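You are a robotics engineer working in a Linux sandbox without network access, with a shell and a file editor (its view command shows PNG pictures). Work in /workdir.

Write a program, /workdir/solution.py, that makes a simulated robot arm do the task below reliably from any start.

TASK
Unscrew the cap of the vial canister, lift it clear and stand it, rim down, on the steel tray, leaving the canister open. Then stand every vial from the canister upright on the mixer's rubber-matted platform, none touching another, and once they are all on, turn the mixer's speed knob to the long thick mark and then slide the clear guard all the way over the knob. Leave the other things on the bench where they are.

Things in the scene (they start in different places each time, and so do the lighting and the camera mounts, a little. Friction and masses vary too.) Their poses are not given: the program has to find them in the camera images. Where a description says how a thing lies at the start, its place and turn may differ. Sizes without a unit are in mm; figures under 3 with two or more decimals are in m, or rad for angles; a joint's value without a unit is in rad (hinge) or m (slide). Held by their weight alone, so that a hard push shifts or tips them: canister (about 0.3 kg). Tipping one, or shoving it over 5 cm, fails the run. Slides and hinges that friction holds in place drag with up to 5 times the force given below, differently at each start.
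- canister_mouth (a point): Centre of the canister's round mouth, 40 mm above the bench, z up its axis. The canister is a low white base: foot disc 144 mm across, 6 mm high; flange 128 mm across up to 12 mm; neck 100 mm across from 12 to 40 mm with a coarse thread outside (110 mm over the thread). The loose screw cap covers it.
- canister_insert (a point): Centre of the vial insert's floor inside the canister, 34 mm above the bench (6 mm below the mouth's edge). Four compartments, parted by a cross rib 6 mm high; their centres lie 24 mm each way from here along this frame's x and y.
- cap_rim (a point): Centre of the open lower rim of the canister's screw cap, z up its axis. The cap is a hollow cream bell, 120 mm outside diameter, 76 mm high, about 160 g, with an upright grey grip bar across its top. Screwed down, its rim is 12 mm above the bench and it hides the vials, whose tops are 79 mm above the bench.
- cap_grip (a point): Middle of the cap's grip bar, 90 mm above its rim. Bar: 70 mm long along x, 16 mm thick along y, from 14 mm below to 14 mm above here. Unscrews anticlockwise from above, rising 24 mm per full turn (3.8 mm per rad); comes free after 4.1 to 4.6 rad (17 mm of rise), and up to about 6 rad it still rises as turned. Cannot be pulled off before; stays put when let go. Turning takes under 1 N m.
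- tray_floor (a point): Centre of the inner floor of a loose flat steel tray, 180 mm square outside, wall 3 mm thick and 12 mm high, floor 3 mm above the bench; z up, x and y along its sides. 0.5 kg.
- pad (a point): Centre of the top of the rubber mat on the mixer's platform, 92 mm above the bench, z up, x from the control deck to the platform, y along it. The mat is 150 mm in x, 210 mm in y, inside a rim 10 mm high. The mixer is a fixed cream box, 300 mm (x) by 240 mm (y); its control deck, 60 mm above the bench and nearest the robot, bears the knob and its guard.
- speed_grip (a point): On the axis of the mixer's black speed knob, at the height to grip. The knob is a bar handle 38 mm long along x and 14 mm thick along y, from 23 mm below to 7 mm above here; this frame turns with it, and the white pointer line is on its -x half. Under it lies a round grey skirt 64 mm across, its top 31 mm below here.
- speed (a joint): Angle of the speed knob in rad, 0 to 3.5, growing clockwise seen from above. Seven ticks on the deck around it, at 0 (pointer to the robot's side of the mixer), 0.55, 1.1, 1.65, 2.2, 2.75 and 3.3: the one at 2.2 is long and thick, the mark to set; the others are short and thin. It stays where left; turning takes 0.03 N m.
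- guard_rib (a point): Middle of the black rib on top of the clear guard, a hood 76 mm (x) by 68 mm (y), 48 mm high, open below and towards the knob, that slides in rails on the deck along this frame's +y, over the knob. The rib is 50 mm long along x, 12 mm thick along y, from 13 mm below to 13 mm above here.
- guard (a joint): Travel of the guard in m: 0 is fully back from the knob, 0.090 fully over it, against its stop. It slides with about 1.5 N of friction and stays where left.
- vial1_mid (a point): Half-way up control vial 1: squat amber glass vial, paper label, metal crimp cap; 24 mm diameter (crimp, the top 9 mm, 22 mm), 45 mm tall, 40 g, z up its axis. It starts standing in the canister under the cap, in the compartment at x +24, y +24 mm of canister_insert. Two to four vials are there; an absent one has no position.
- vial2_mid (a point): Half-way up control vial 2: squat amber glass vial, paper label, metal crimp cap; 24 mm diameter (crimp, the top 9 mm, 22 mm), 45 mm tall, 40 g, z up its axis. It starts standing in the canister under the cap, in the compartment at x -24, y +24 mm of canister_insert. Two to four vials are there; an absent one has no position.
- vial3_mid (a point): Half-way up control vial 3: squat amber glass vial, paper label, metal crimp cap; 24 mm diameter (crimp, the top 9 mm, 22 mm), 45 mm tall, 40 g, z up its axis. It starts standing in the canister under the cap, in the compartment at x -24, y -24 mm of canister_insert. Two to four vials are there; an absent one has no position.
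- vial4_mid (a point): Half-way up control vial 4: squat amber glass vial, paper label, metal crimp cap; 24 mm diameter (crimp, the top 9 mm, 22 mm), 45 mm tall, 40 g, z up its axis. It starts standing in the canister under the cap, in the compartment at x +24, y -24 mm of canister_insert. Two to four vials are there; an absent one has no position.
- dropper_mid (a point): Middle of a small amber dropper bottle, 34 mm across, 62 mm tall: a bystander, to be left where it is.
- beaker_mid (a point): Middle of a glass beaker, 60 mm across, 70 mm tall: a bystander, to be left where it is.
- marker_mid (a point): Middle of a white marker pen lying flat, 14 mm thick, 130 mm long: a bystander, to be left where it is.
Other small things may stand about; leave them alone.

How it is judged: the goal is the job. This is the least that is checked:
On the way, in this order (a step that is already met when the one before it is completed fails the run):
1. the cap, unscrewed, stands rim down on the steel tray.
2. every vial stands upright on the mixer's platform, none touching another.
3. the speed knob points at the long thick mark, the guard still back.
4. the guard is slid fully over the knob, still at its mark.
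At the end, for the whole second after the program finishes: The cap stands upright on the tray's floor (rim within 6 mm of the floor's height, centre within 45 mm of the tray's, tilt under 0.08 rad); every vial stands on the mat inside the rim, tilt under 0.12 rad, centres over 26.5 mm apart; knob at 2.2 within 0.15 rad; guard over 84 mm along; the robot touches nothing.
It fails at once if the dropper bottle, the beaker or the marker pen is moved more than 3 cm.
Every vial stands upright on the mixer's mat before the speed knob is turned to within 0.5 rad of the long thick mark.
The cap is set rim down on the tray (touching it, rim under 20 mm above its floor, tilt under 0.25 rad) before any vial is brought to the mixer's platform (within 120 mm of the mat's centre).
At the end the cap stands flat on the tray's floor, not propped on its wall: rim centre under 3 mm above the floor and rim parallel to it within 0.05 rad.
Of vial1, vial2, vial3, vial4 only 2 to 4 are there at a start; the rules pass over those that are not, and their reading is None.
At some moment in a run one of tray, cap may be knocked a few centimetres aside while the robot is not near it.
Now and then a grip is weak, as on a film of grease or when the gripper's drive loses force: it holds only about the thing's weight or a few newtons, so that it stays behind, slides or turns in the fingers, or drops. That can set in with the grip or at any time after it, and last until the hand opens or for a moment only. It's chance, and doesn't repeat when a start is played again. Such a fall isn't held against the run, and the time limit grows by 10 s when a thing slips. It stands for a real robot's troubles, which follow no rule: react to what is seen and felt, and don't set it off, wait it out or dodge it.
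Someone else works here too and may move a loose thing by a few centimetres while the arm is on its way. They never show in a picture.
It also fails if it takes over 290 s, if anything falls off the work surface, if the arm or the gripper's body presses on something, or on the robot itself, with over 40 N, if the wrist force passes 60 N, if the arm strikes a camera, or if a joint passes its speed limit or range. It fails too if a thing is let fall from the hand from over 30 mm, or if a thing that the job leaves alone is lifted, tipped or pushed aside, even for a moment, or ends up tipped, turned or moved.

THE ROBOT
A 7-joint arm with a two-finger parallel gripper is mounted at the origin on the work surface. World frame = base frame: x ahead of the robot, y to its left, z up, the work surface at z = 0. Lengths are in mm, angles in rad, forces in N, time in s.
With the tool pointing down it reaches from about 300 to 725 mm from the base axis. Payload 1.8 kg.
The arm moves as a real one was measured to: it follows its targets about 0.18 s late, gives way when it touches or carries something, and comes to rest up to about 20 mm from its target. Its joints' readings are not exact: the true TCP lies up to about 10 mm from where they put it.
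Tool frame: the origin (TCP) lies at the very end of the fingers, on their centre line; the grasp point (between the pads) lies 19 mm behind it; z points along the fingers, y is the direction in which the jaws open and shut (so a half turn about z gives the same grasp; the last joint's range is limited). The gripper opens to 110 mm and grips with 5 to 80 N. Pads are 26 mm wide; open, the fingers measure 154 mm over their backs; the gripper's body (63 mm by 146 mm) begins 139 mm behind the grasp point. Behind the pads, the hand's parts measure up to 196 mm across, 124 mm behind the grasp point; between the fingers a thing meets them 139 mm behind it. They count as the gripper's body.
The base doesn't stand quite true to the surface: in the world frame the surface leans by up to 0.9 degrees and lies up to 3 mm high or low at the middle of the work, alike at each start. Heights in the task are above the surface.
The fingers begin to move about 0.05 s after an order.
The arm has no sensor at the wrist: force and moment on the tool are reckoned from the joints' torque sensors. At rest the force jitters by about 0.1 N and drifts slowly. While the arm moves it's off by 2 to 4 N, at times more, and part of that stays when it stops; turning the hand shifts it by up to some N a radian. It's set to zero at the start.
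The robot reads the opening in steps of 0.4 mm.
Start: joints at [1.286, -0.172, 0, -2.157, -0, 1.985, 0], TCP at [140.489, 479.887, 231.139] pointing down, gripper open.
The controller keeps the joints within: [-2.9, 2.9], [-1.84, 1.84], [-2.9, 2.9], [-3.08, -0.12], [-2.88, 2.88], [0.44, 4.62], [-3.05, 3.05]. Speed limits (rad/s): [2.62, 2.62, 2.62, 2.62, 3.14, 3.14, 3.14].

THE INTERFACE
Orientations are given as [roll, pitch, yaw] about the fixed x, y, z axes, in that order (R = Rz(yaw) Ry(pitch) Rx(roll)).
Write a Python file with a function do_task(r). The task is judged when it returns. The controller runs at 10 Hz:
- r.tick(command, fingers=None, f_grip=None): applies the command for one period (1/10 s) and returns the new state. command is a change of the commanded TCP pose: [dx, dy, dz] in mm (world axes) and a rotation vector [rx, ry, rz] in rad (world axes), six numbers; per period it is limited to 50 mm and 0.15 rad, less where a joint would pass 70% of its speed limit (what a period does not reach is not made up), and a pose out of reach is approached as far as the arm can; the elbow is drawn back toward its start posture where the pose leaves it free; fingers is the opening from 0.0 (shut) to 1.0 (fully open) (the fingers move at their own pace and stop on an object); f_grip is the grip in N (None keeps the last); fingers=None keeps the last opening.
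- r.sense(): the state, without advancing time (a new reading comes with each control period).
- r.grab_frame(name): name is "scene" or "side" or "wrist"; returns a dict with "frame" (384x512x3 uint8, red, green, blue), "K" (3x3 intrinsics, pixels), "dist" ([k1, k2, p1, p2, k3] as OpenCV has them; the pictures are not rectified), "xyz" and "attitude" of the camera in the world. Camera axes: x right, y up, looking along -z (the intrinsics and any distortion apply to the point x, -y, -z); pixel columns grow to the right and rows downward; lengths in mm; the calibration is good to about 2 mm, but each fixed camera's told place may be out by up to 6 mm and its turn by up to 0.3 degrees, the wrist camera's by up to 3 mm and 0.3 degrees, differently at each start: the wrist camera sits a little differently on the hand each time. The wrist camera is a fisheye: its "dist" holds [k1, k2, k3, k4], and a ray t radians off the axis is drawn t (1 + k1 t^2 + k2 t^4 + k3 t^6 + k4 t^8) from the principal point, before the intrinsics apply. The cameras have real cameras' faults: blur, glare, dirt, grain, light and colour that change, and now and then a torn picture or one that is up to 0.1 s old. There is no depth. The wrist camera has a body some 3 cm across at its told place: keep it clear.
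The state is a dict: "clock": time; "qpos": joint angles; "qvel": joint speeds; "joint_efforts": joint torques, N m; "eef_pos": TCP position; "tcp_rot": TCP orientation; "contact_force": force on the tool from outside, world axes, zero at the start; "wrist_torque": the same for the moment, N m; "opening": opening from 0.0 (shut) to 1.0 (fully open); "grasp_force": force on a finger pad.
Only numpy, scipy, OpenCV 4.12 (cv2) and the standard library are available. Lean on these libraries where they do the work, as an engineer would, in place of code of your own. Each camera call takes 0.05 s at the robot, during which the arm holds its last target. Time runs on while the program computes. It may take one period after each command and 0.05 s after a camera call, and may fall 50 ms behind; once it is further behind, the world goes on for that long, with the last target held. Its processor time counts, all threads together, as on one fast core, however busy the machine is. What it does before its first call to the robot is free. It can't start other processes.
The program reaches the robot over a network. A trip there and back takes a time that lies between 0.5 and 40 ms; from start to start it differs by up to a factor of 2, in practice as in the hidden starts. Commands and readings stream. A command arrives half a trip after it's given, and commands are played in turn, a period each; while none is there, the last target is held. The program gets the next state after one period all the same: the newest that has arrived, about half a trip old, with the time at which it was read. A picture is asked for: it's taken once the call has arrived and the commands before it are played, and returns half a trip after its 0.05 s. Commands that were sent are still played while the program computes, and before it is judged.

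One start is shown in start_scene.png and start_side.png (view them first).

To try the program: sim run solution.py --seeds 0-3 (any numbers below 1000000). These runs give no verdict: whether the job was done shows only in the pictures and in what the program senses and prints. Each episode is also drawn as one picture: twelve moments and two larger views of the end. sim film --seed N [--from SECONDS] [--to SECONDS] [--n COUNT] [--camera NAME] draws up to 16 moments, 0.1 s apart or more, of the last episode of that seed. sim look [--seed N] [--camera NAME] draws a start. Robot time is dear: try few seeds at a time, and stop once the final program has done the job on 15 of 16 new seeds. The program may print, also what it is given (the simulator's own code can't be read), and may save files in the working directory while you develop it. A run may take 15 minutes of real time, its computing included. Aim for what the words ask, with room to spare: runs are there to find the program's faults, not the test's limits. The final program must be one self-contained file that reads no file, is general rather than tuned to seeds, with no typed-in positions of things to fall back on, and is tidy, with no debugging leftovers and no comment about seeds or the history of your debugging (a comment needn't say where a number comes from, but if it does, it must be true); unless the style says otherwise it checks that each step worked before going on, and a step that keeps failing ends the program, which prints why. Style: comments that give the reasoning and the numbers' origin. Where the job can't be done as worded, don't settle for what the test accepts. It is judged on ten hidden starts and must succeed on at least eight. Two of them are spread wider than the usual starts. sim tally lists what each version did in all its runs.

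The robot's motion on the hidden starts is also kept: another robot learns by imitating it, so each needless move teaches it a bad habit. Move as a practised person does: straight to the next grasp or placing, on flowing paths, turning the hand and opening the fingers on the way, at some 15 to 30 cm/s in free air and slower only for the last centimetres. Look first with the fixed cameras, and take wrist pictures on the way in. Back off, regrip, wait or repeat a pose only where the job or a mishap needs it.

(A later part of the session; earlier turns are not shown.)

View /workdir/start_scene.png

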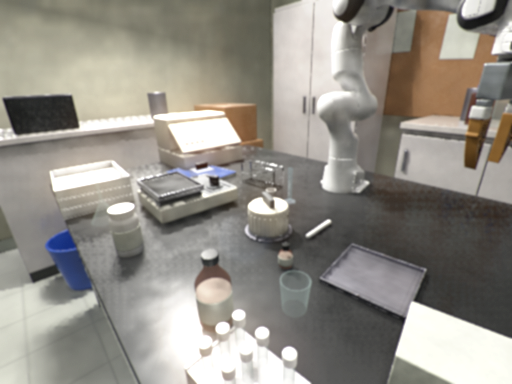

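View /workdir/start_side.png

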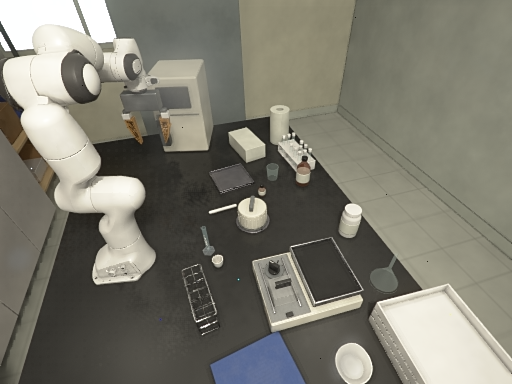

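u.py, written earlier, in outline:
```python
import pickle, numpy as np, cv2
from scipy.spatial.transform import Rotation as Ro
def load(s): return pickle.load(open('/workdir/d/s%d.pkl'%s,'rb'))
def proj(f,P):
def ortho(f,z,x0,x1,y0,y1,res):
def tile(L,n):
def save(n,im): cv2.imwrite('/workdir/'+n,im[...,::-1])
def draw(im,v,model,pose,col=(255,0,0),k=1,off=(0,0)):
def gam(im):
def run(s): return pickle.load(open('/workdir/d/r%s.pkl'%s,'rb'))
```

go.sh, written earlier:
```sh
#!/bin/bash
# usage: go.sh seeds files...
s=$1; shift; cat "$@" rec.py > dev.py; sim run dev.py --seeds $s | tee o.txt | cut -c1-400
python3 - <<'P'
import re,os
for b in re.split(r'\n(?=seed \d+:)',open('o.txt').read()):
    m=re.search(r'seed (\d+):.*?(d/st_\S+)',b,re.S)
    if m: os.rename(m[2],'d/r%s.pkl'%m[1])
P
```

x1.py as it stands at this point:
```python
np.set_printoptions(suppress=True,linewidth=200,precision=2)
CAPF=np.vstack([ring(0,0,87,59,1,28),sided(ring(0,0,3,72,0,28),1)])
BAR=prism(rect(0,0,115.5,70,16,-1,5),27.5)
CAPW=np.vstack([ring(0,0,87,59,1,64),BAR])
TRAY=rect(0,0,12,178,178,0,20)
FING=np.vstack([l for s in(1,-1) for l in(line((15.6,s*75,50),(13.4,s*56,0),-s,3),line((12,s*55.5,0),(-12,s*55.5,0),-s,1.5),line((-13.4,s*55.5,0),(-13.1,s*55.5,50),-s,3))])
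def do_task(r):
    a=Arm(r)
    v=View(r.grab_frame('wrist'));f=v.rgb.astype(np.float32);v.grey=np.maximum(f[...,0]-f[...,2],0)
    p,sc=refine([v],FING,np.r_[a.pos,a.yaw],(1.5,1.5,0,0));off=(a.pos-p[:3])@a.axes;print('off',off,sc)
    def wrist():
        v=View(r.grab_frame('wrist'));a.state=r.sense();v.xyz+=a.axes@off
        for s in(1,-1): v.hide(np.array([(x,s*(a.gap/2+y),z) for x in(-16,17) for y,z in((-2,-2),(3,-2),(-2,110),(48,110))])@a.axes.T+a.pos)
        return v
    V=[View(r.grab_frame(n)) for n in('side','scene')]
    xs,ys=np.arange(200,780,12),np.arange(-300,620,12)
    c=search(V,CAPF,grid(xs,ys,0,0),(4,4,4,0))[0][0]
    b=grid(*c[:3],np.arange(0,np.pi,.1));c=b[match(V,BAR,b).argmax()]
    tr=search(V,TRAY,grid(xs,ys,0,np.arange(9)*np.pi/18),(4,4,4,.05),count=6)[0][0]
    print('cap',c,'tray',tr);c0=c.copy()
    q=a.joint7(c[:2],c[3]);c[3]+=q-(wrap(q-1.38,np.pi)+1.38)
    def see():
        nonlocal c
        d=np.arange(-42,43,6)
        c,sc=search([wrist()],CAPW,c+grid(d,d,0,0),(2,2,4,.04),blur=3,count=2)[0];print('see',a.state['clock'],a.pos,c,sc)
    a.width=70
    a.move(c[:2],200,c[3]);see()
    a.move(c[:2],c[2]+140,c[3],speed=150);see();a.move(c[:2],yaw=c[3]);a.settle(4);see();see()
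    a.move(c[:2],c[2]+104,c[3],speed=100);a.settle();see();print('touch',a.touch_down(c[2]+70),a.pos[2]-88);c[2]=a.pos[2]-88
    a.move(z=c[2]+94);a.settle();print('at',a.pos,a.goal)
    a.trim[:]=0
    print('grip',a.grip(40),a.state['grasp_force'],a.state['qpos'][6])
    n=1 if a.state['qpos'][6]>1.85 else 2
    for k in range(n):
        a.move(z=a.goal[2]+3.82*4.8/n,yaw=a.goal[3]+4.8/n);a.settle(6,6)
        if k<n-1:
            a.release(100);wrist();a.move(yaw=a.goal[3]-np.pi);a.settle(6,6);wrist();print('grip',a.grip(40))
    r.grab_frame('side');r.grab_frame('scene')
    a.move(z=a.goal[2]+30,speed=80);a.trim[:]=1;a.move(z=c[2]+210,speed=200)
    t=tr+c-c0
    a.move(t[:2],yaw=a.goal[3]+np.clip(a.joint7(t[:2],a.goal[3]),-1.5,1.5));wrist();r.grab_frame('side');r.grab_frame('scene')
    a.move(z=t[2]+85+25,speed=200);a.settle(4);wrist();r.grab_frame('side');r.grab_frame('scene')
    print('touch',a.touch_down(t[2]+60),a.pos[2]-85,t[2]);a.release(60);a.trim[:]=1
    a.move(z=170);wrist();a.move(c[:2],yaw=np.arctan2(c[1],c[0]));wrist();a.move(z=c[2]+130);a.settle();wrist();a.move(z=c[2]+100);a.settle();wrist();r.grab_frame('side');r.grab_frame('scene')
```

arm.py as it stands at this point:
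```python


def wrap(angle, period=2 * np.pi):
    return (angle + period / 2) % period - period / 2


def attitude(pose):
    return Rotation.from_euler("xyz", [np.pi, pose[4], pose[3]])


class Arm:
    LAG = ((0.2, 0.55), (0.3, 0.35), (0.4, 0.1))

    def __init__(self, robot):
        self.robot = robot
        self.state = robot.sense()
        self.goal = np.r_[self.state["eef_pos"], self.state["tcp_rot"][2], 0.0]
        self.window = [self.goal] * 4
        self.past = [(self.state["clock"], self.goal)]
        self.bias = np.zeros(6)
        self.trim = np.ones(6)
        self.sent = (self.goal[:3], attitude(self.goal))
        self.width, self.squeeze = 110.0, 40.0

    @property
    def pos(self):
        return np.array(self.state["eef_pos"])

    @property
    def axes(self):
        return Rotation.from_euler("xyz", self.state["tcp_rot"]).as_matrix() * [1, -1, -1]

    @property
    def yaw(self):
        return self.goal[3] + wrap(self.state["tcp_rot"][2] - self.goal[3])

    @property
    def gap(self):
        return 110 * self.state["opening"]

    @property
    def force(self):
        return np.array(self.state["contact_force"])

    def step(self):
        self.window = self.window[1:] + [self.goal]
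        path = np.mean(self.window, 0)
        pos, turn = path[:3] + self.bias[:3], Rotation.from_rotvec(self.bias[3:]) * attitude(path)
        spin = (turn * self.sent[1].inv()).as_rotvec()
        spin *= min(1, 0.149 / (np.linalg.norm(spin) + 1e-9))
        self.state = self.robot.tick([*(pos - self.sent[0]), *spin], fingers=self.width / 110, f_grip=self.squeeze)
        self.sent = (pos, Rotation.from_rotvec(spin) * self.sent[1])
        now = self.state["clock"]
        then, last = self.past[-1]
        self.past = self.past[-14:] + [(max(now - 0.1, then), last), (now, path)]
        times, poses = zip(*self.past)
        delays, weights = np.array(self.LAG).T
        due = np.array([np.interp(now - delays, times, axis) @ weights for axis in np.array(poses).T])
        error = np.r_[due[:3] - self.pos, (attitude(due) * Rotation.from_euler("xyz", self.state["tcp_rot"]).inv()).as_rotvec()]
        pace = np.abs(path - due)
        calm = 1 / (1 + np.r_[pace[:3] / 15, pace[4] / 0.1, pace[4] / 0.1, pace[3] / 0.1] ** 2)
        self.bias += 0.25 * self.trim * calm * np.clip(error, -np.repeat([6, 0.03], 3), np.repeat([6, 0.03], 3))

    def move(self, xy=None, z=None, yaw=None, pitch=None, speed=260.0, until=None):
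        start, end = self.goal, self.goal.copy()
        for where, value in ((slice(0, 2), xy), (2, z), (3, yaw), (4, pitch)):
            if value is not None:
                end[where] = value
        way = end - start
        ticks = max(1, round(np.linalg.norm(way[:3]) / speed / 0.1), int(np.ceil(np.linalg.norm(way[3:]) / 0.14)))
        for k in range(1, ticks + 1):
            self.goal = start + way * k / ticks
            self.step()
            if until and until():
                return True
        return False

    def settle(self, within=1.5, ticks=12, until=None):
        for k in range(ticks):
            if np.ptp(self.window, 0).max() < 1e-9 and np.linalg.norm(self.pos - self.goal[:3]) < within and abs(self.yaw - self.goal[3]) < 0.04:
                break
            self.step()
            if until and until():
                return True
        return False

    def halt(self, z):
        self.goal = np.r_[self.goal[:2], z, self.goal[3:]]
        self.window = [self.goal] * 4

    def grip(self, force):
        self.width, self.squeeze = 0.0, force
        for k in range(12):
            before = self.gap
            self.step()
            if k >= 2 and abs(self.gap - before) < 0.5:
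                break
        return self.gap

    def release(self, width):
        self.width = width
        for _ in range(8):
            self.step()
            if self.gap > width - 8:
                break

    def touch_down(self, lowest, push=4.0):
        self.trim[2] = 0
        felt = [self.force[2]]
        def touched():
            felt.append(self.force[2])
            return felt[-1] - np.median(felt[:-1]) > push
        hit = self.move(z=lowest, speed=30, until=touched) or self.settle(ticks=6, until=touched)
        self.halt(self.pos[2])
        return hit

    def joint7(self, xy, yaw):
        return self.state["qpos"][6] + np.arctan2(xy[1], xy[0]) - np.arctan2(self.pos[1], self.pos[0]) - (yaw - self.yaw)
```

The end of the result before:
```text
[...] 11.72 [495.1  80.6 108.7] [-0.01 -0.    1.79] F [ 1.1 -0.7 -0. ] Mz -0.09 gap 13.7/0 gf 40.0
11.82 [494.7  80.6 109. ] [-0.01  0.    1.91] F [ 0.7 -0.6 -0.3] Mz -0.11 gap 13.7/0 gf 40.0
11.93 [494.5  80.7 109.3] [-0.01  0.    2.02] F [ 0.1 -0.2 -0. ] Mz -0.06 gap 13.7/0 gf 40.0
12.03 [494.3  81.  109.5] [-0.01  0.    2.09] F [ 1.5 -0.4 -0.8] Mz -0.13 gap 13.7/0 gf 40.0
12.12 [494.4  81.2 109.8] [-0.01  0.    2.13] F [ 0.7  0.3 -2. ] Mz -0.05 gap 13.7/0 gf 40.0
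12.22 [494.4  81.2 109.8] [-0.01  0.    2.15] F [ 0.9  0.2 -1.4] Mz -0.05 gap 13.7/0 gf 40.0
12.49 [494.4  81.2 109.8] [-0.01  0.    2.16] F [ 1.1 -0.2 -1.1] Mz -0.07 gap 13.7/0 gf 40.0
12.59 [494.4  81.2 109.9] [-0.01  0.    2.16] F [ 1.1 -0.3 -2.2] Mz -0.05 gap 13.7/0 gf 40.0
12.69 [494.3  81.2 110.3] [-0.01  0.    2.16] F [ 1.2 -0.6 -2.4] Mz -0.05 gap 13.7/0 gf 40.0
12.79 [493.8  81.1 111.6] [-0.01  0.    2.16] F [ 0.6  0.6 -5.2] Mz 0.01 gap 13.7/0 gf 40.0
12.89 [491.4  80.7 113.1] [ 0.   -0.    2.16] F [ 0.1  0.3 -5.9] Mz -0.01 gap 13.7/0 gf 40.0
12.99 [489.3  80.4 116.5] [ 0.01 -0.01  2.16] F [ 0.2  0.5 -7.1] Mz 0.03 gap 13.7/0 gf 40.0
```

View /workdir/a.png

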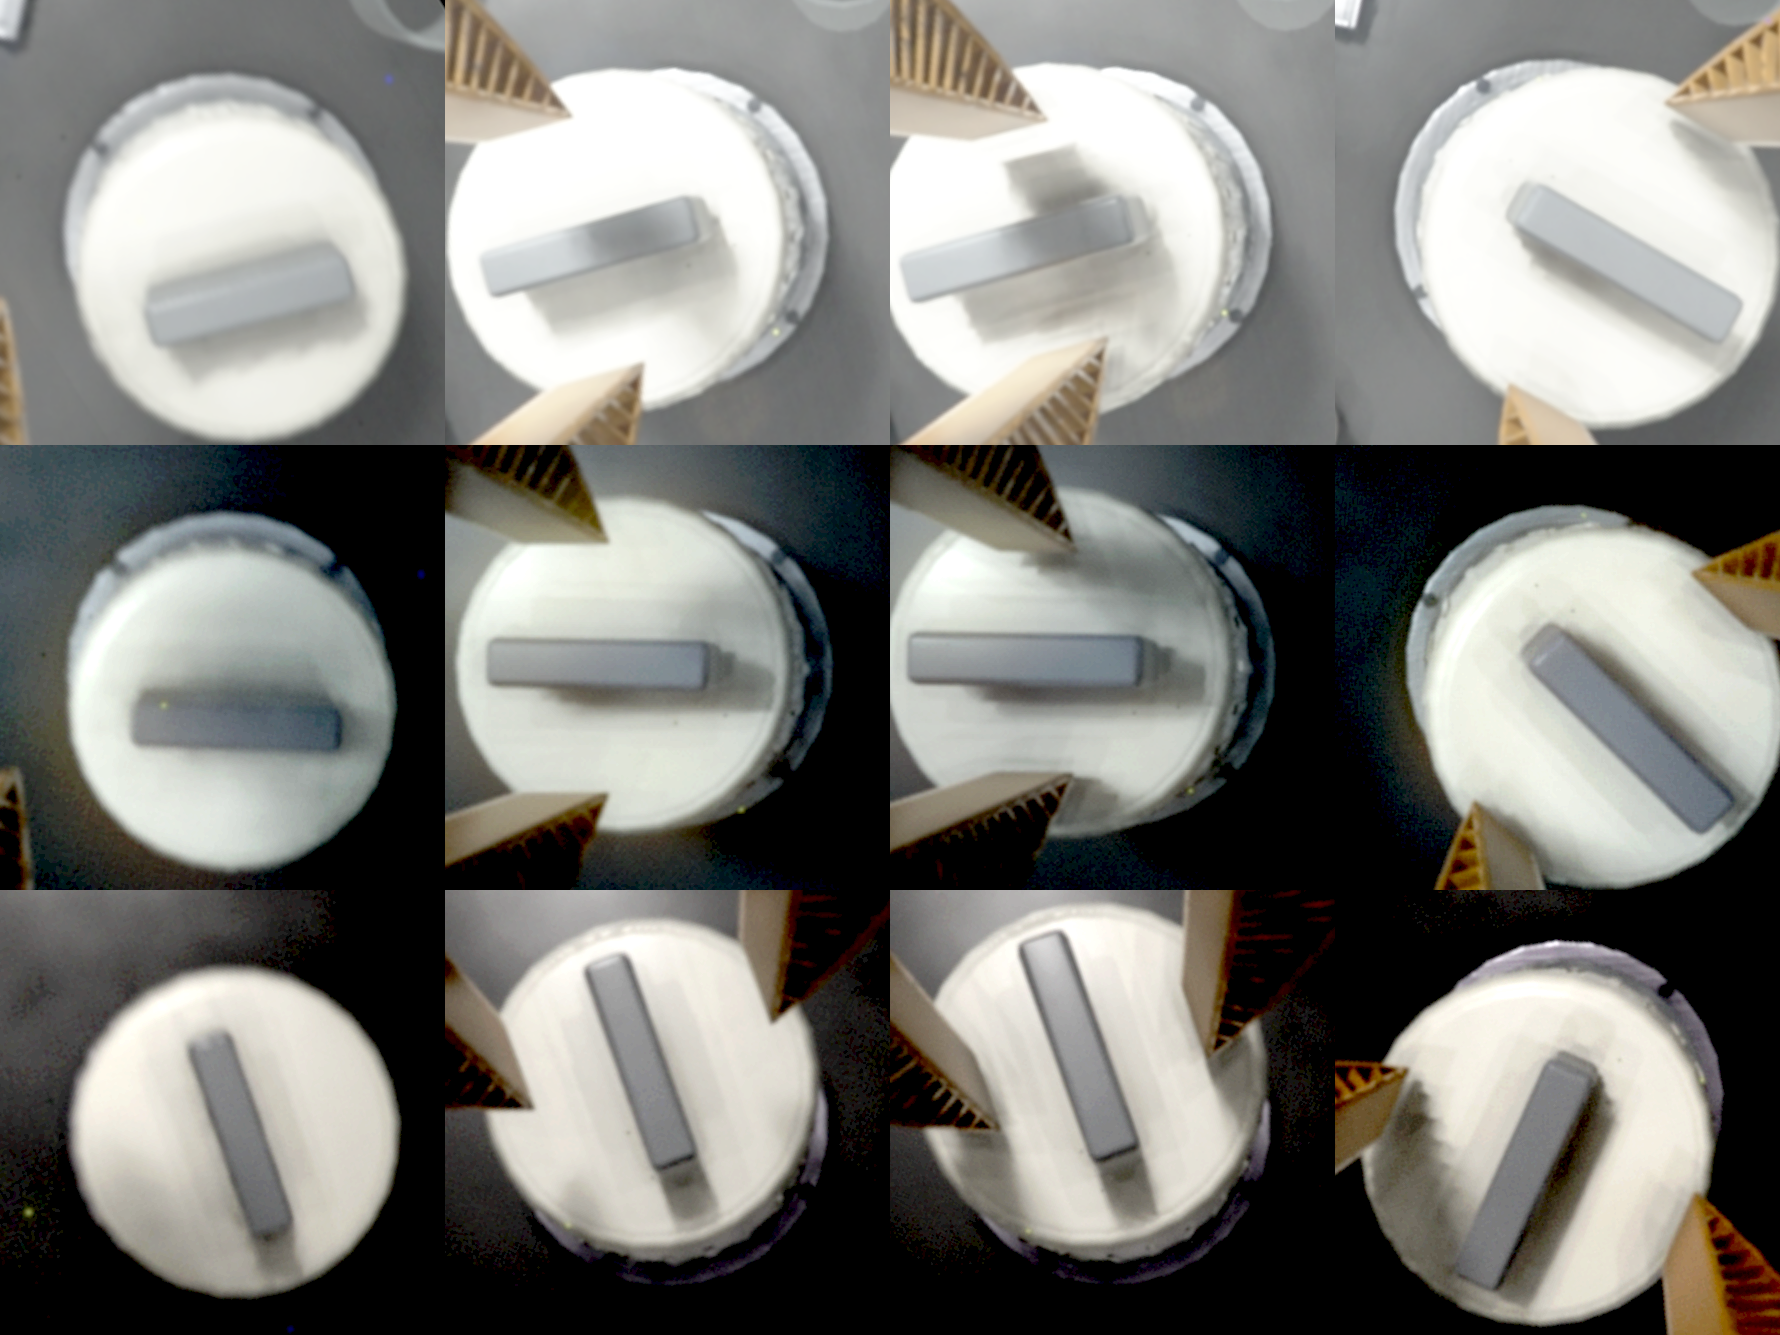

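```bash
cd /workdir; python3 - <<'E'
s=open('x1.py').read()
i=s.index("    a.width=70");j=s.index("    r.grab_frame('side');r.grab_frame('scene')\n    a.move(z=a.goal[2]+30")
s=s[:i]+'''    a.width=60
    a.move(c[:2],200,c[3]);see()
    a.move(c[:2],c[2]+140,c[3],speed=120);see();a.move(c[:2],c[2]+130,yaw=c[3],speed=40);see()
    a.move(c[:2],c[2]+100,c[3],speed=100);f0=a.force[2];print('touch',a.touch_down(c[2]+70),a.pos-[0,0,88]);c[2]=a.pos[2]-88
    a.trim[:]=0;rise=0
    for k in range(4):
        a.width=0;a.move(z=a.pos[2]-14,speed=70)
        print('grip',a.grip(40),a.state['grasp_force'],a.state['qpos'][6])
        need=(18.7-rise)/3.82;room=a.state['qpos'][6]+2.95;z0=a.pos[2]
        t=need if room>need else min(room,need/2)
        a.move(z=a.goal[2]+3.82*t,yaw=a.goal[3]+t);a.settle(60,6);rise+=a.pos[2]-z0;print('turn',t,'rise',rise,a.force[2]-f0)
        if rise>18:break
        a.width=100;a.move(z=a.pos[2]+8);a.release(100);a.move(yaw=a.goal[3]-np.pi);a.move(z=a.goal[2]-8,speed=20)
'''+s[j:]
s=s.replace("a.move(z=a.goal[2]+30,speed=80)","a.move(z=a.pos[2]+30,speed=80)").replace("87,59,1,64","87,58,1,64")
open('x1.py','w').write(s)
E
sed -i 's/self.bias += 0.25/self.bias += 0.17/' arm.py
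./go.sh 0,1,5 v.py arm.py x1.py
python3 -c "
from u import *
dump(0,2.5,9)
save('a.png',tile([gam(f['frame']) for s in (0,1,5) for f in [[f for f in run(s)[1] if f['name']=='wrist'][i] for i in (-6,-5,-3,-2)]],4))
save('b.png',tile([cv2.resize(gam(f['frame'][70:260,150:360]),None,fx=3,fy=3,interpolation=2) for i in (-2,-1) for s in (0,1,5) for f in [[f for f in run(s)[1] if f['name']=='wrist'][i] ]],3))"
```

View /workdir/a.png

View /workdir/b.png

```text
seed 0: ran (41.92 s, 0.15 s of it while the program computed)
  peaks (forces smoothed over 0.04 s; joint_speed as a share of its limit): {'wrist_N': 8.17, 'joint_speed': 0.47}
  printed:
    off [1.66 1.66 0.  ] 0.8823762781479779
    cap [522.  195.    2.    0.4] tray [356.   386.5    0.5    1.38]
    see 2.2667 [448.7  233.76 206.14] [534.75 199.5   15.     0.43] 0.46113082340785433
    see 2.75 [511.87 194.29 187.76] [536.5  196.5    9.5    0.25] 0.5722666864809782
    see 3.2333 [527.36 197.7  150.44] [536.   197.     7.     0.27] 0.589441846764606
    touch True [538.85 198.12   4.6 ]
    grip 16.118733031674203 4.665074438580632 0.048411301500386285
    turn 2.4476439790575917 rise 0.7303815202804316 4.9390487968174535
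    grip 13.665882352941175 39.61810188427336 0.756190176602314
    turn 2.3520443036282157 rise 0.125143592234366 2.195289424103134
    grip 13.665882352941175 39.670102443257235 1.5479691319869076
    turn 2.431263927718015 rise 0.6899952315821452 2.839273274998897
    grip 13.665882352941175 38.93780344445119 2.259044025573764
    turn 4.7146609341408 rise 1.6024898127663363 1.1691749652901973
    touch False -17.0188213977233 3.1003895738940486
    d/st_1799218439904_17583.pkl
seed 1: ran (42.16 s, 0.17 s of it while the program computed)
  peaks (forces smoothed over 0.04 s; joint_speed as a share of its limit): {'wrist_N': 16.68, 'joint_speed': 0.44}
  printed:
    off [ 1.16 -0.64  0.  ] 0.5588130576937806
    cap [365.5 364.5  -6.    0.1] tray [702.5   33.    -1.5    1.26]
    see 1.4583 [299.15 395.99 211.17] [373.25 367.25   6.    -0.04] 0.6318176133292062
    see 2.0417 [364.57 364.42 180.09] [372.5  368.25   0.5   -0.02] 0.61102559306834
    see 2.5167 [371.68 367.82 144.24] [371.75 369.     0.    -0.02] 0.5919671389135984
    touch True [372.01 368.31   3.59]
    grip 14.01628959276018 40.56442889600207 0.804323288008748
    turn 2.4476439790575917 rise 0.18883860392436702 5.385860125518416
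    grip 14.01628959276018 39.865234844355655 1.4938667141297748
    turn 2.4229268843030933 rise 0.5114269775341995 6.177646895020069
    grip 14.01628959276018 39.80200523677922 2.212648449108739
    turn 4.761406550383717 rise 1.7275233318885057 1.3186799347076381
    grip 14.01628959276018 39.75411702393785 0.5935281963321283
    turn 2.2215283597004576 rise 1.7775267984298608 6.082902864597966
    touch False -12.581770195914004 8.093189749466404
    d/st_1799218364070_17582.pkl
seed 5: ran (42.24 s, 0.21 s of it while the program computed)
  peaks (forces smoothed over 0.04 s; joint_speed as a share of its limit): {'wrist_N': 9.59, 'joint_speed': 0.44}
  printed:
    off [-2.44  3.   -0.01] 0.5335320491416782
    cap [455.  300.    1.5   2.3] tray [534.5   87.     4.5    0.05]
    see 2.1417 [389.94 324.87 206.74] [463.75 301.    12.    -0.81] 0.5736394220468949
    see 2.625 [445.84 296.09 186.66] [465.75 302.5    2.    -1.19] 0.6549792148099087
    see 3.2083 [460.4  298.55 142.92] [465.   303.25  -0.5   -1.23] 0.651152171259341
    touch True [469.32 305.62   3.86]
    grip 14.01628959276018 40.603955293045146 1.7882341173663587
    turn 2.4476439790575917 rise 0.9219972620380048 4.535765315847764
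    grip 14.01628959276018 39.89038000376695 2.4872607995228493
    turn 4.653927418314659 rise 2.9481679982166327 1.2052325024913824
    grip 13.665882352941175 39.55343521249574 0.976828330585834
    turn 2.061758115416671 rise 3.372448485023284 6.265578964536295
    grip 13.665882352941175 39.2092007615463 2.055954657939231
    turn 4.012448040569821 rise 3.66759923379891 3.630662046249733
    touch False -13.711384331191596 6.859739627601471
    d/st_1799218370809_17584.pkl
seed 0 drawn, picture: /workdir/pics/film_34_0.png
seed 1 drawn, picture: /workdir/pics/film_34_1.png
seed 5 drawn, picture: /workdir/pics/film_34_5.png
3 run
2.57 [493.  203.  198.8] [-0.01 -0.01  0.45] F [ 2.9 -1.4  0.1] Mz -0.12 gap 59.9/60 gf 0.0
2.67 [503.8 197.7 194. ] [-0.01 -0.01  0.43] F [ 2.3 -1.3  0.1] Mz -0.09 gap 59.9/60 gf 0.0
2.85 [518.6 192.1 178. ] [-0.01 -0.    0.42] F [ 2.8 -3.1 -0.5] Mz -0.08 gap 59.9/60 gf 0.0
2.95 [521.7 192.1 169.5] [-0.01  0.    0.42] F [ 3.4 -1.9  0.6] Mz -0.13 gap 59.9/60 gf 0.0
3.05 [523.7 194.5 162.1] [-0.01  0.01  0.42] F [ 4.2 -1.6 -0.9] Mz -0.15 gap 59.9/60 gf 0.0
3.15 [525.6 196.9 155.4] [-0.    0.01  0.41] F [ 2.7 -2.6 -1. ] Mz -0.07 gap 59.9/60 gf 0.0
3.33 [529.3 197.2 145.8] [-0.    0.01  0.37] F [ 2.4 -1.7 -0.4] Mz -0.08 gap 59.9/60 gf 0.0
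3.43 [530.6 196.5 143.1] [-0.    0.01  0.35] F [ 1.6 -2.3 -0.6] Mz -0.07 gap 59.9/60 gf 0.0
3.53 [532.2 196.6 140.6] [-0.    0.    0.33] F [ 1.6 -1.   0.2] Mz -0.07 gap 59.9/60 gf 0.0
3.63 [534.5 197.  136.7] [-0.    0.    0.31] F [ 2.4 -3.3 -0.5] Mz -0.11 gap 59.9/60 gf 0.0
3.73 [537.  197.8 130.5] [-0.  -0.   0.3] F [ 2.8 -2.  -0.7] Mz -0.12 gap 59.9/60 gf 0.0
3.83 [539.2 198.4 122.3] [-0.   -0.    0.29] F [ 2.8 -2.9  0.5] Mz -0.12 gap 59.9/60 gf 0.0
3.93 [540.3 198.7 113.7] [-0.    0.    0.29] F [ 1.8 -1.6 -0.3] Mz -0.05 gap 59.9/60 gf 0.0
4.03 [540.6 198.6 106.5] [-0.    0.    0.29] F [ 2.5 -1.3 -0.2] Mz -0.11 gap 59.9/60 gf 0.0
4.13 [540.5 198.4 101.7] [-0.    0.    0.28] F [ 3.5 -2.6 -0.2] Mz -0.15 gap 59.9/60 gf 0.0
4.23 [540.1 198.3  98.8] [-0.    0.    0.28] F [ 3.7 -2.2 -0.1] Mz -0.15 gap 59.9/60 gf 0.0
4.33 [539.6 198.2  96.7] [-0.    0.    0.27] F [ 3.  -2.2 -0.8] Mz -0.14 gap 59.9/60 gf 0.0
4.43 [539.  198.1  94.5] [-0.    0.    0.27] F [ 3.  -1.9 -0.9] Mz -0.13 gap 59.9/60 gf 0.0
4.53 [538.9 198.1  92.6] [ 0.   -0.    0.27] F [ 1.3 -3.6  6.7] Mz -0.18 gap 59.9/60 gf 3.4
4.63 [539.  198.1  92.5] [ 0.   -0.    0.27] F [ 2.2 -4.9  7.1] Mz -0.10 gap 58.5/0 gf 3.6
4.73 [540.9 197.1  92.9] [ 0.   -0.    0.26] F [ 2.4 -0.1  5.3] Mz -0.05 gap 28.0/0 gf 5.1
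4.83 [540.5 198.7  93.1] [ 0.01 -0.01  0.26] F [ 3.  -4.1  2.2] Mz -0.10 gap 14.0/0 gf 40.1
4.93 [540.5 198.8  92.9] [ 0.01 -0.01  0.26] F [ 3.5 -3.   1.2] Mz -0.13 gap 14.7/0 gf 16.8
5.03 [540.4 198.8  91.8] [ 0.01 -0.01  0.26] F [ 2.4 -3.9  5.2] Mz -0.12 gap 15.8/0 gf 5.6
5.13 [541.  199.   91.7] [ 0.01 -0.01  0.26] F [ 2.3 -4.1  5.8] Mz -0.11 gap 16.1/0 gf 4.7
5.23 [541.4 199.2  91.6] [ 0.01 -0.01  0.26] F [ 2.  -4.5  6.6] Mz -0.09 gap 16.1/0 gf 4.6
5.33 [541.6 199.4  91.6] [ 0.01 -0.01  0.26] F [ 2.3 -5.1  6.2] Mz -0.08 gap 16.5/0 gf 4.5
5.43 [541.8 199.5  91.6] [ 0.01 -0.01  0.28] F [ 2.7 -5.7  6.5] Mz -0.13 gap 16.5/0 gf 4.6
5.53 [542.1 199.7  91.5] [ 0.01 -0.01  0.33] F [ 3.1 -5.   6.3] Mz -0.13 gap 17.5/0 gf 4.6
5.63 [542.2 200.1  91.4] [ 0.01 -0.01  0.43] F [ 2.2 -3.3  7. ] Mz -0.10 gap 20.3/0 gf 4.7
5.73 [542.3 200.7  91.4] [ 0.01 -0.02  0.54] F [ 2.8 -2.8  8.6] Mz -0.24 gap 14.4/0 gf 40.3
5.83 [541.7 202.6  91.4] [ 0.01 -0.02  0.67] F [ 2.2 -0.7  6.6] Mz -0.21 gap 14.4/0 gf 40.3
5.93 [541.1 204.1  91.4] [ 0.01 -0.02  0.8 ] F [ 1.7 -1.3  6.5] Mz -0.17 gap 14.4/0 gf 40.3
6.03 [540.7 205.   91.4] [ 0.01 -0.02  0.94] F [1.  0.3 6.4] Mz -0.17 gap 14.4/0 gf 40.3
6.13 [540.5 205.5  91.4] [ 0.01 -0.02  1.07] F [-0.  -0.8  6. ] Mz -0.09 gap 14.4/0 gf 40.2
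6.23 [540.4 205.8  91.4] [ 0.   -0.03  1.21] F [-0.2 -0.9  6.3] Mz -0.09 gap 14.4/0 gf 40.2
6.33 [540.4 205.8  91.4] [-0.   -0.03  1.35] F [-0.4  0.7  6.5] Mz -0.14 gap 14.4/0 gf 40.1
6.43 [540.4 205.8  91.5] [-0.   -0.03  1.48] F [-1.6  0.1  6.8] Mz -0.08 gap 14.4/0 gf 40.1
6.53 [540.5 205.8  91.6] [-0.01 -0.02  1.62] F [-2.2 -0.5  6. ] Mz -0.06 gap 14.4/0 gf 40.1
6.63 [540.5 205.7  91.6] [-0.01 -0.02  1.75] F [-3.1  0.4  6.5] Mz -0.10 gap 14.4/0 gf 40.1
6.73 [540.6 205.5  91.7] [-0.01 -0.02  1.89] F [-3.3 -0.3  5.7] Mz -0.10 gap 14.4/0 gf 40.1
6.83 [540.6 205.4  91.7] [-0.02 -0.02  2.03] F [-4.3 -0.4  4.9] Mz -0.10 gap 14.4/0 gf 40.1
6.93 [540.7 205.2  91.8] [-0.02 -0.02  2.16] F [-4.6 -0.6  6.2] Mz -0.11 gap 14.4/0 gf 40.1
7.03 [540.9 205.   92. ] [-0.02 -0.01  2.3 ] F [-4.9 -2.1  4.6] Mz -0.11 gap 14.4/0 gf 40.1
7.13 [541.  204.8  92.1] [-0.02 -0.01  2.43] F [-5.8 -1.   6.2] Mz -0.18 gap 14.4/0 gf 40.1
7.23 [541.2 204.5  92.3] [-0.02 -0.01  2.53] F [-4.9 -1.3  4.7] Mz -0.17 gap 14.4/0 gf 40.1
7.33 [541.3 204.3  92.4] [-0.02 -0.    2.6 ] F [-6.1 -3.1  4.6] Mz -0.15 gap 14.4/0 gf 40.1
7.43 [541.3 204.3  92.4] [-0.02 -0.    2.64] F [-6.  -3.6  4.9] Mz -0.14 gap 14.4/0 gf 40.1
7.53 [541.4 204.2  92.4] [-0.02 -0.    2.66] F [-5.6 -2.9  5.2] Mz -0.16 gap 14.4/0 gf 40.1
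7.63 [541.4 204.2  92.4] [-0.02 -0.    2.67] F [-5.4 -1.9  3.7] Mz -0.09 gap 16.1/100 gf 12.2
7.73 [541.2 205.   92.7] [-0.02 -0.    2.67] F [-2.8  0.5  2.3] Mz -0.09 gap 46.3/100 gf 1.8
7.83 [541.  206.4  93.4] [-0.02 -0.    2.68] F [-3.7 -0.7  2.8] Mz -0.07 gap 85.8/100 gf 1.6
7.93 [541.3 206.6  94.2] [-0.03  0.    2.68] F [-3.4 -0.5  0.9] Mz -0.06 gap 98.1/100 gf 1.0
8.03 [541.5 206.7  94.9] [-0.03  0.    2.68] F [-4.5 -1.6  0.2] Mz -0.08 gap 99.9/100 gf 0.4
8.13 [541.7 206.5  95.2] [-0.03  0.    2.68] F [-4.4 -1.8 -0.4] Mz -0.08 gap 99.9/100 gf 0.1
8.23 [542.1 205.6  95.2] [-0.03  0.    2.66] F [-5.4 -2.4  0.4] Mz -0.09 gap 99.9/100 gf 0.1
8.33 [542.7 203.8  95.1] [-0.03  0.    2.6 ] F [-5.4 -2.8  1.2] Mz -0.06 gap 99.9/100 gf 0.1
8.43 [543.3 202.2  95.1] [-0.03 -0.    2.51] F [-5.3 -2.   0.1] Mz -0.07 gap 99.9/100 gf 0.1
8.53 [543.6 201.4  95. ] [-0.02 -0.    2.39] F [-4.2 -0.2 -0.6] Mz -0.08 gap 99.9/100 gf 0.1
8.63 [543.6 201.3  95. ] [-0.02 -0.    2.26] F [-5.2 -1.  -0.6] Mz -0.06 gap 99.9/100 gf 0.0
8.73 [543.5 201.5  94.9] [-0.02 -0.    2.13] F [-3.3  0.2 -0.4] Mz -0.04 gap 99.9/100 gf 0.0
8.83 [543.5 201.5  94.9] [-0.02 -0.01  1.99] F [-3.9  0.5 -0.2] Mz -0.04 gap 99.9/100 gf 0.0
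8.93 [543.6 201.2  94.9] [-0.02 -0.01  1.86] F [-3.8  0.1 -0.3] Mz -0.01 gap 99.9/100 gf 0.0
```

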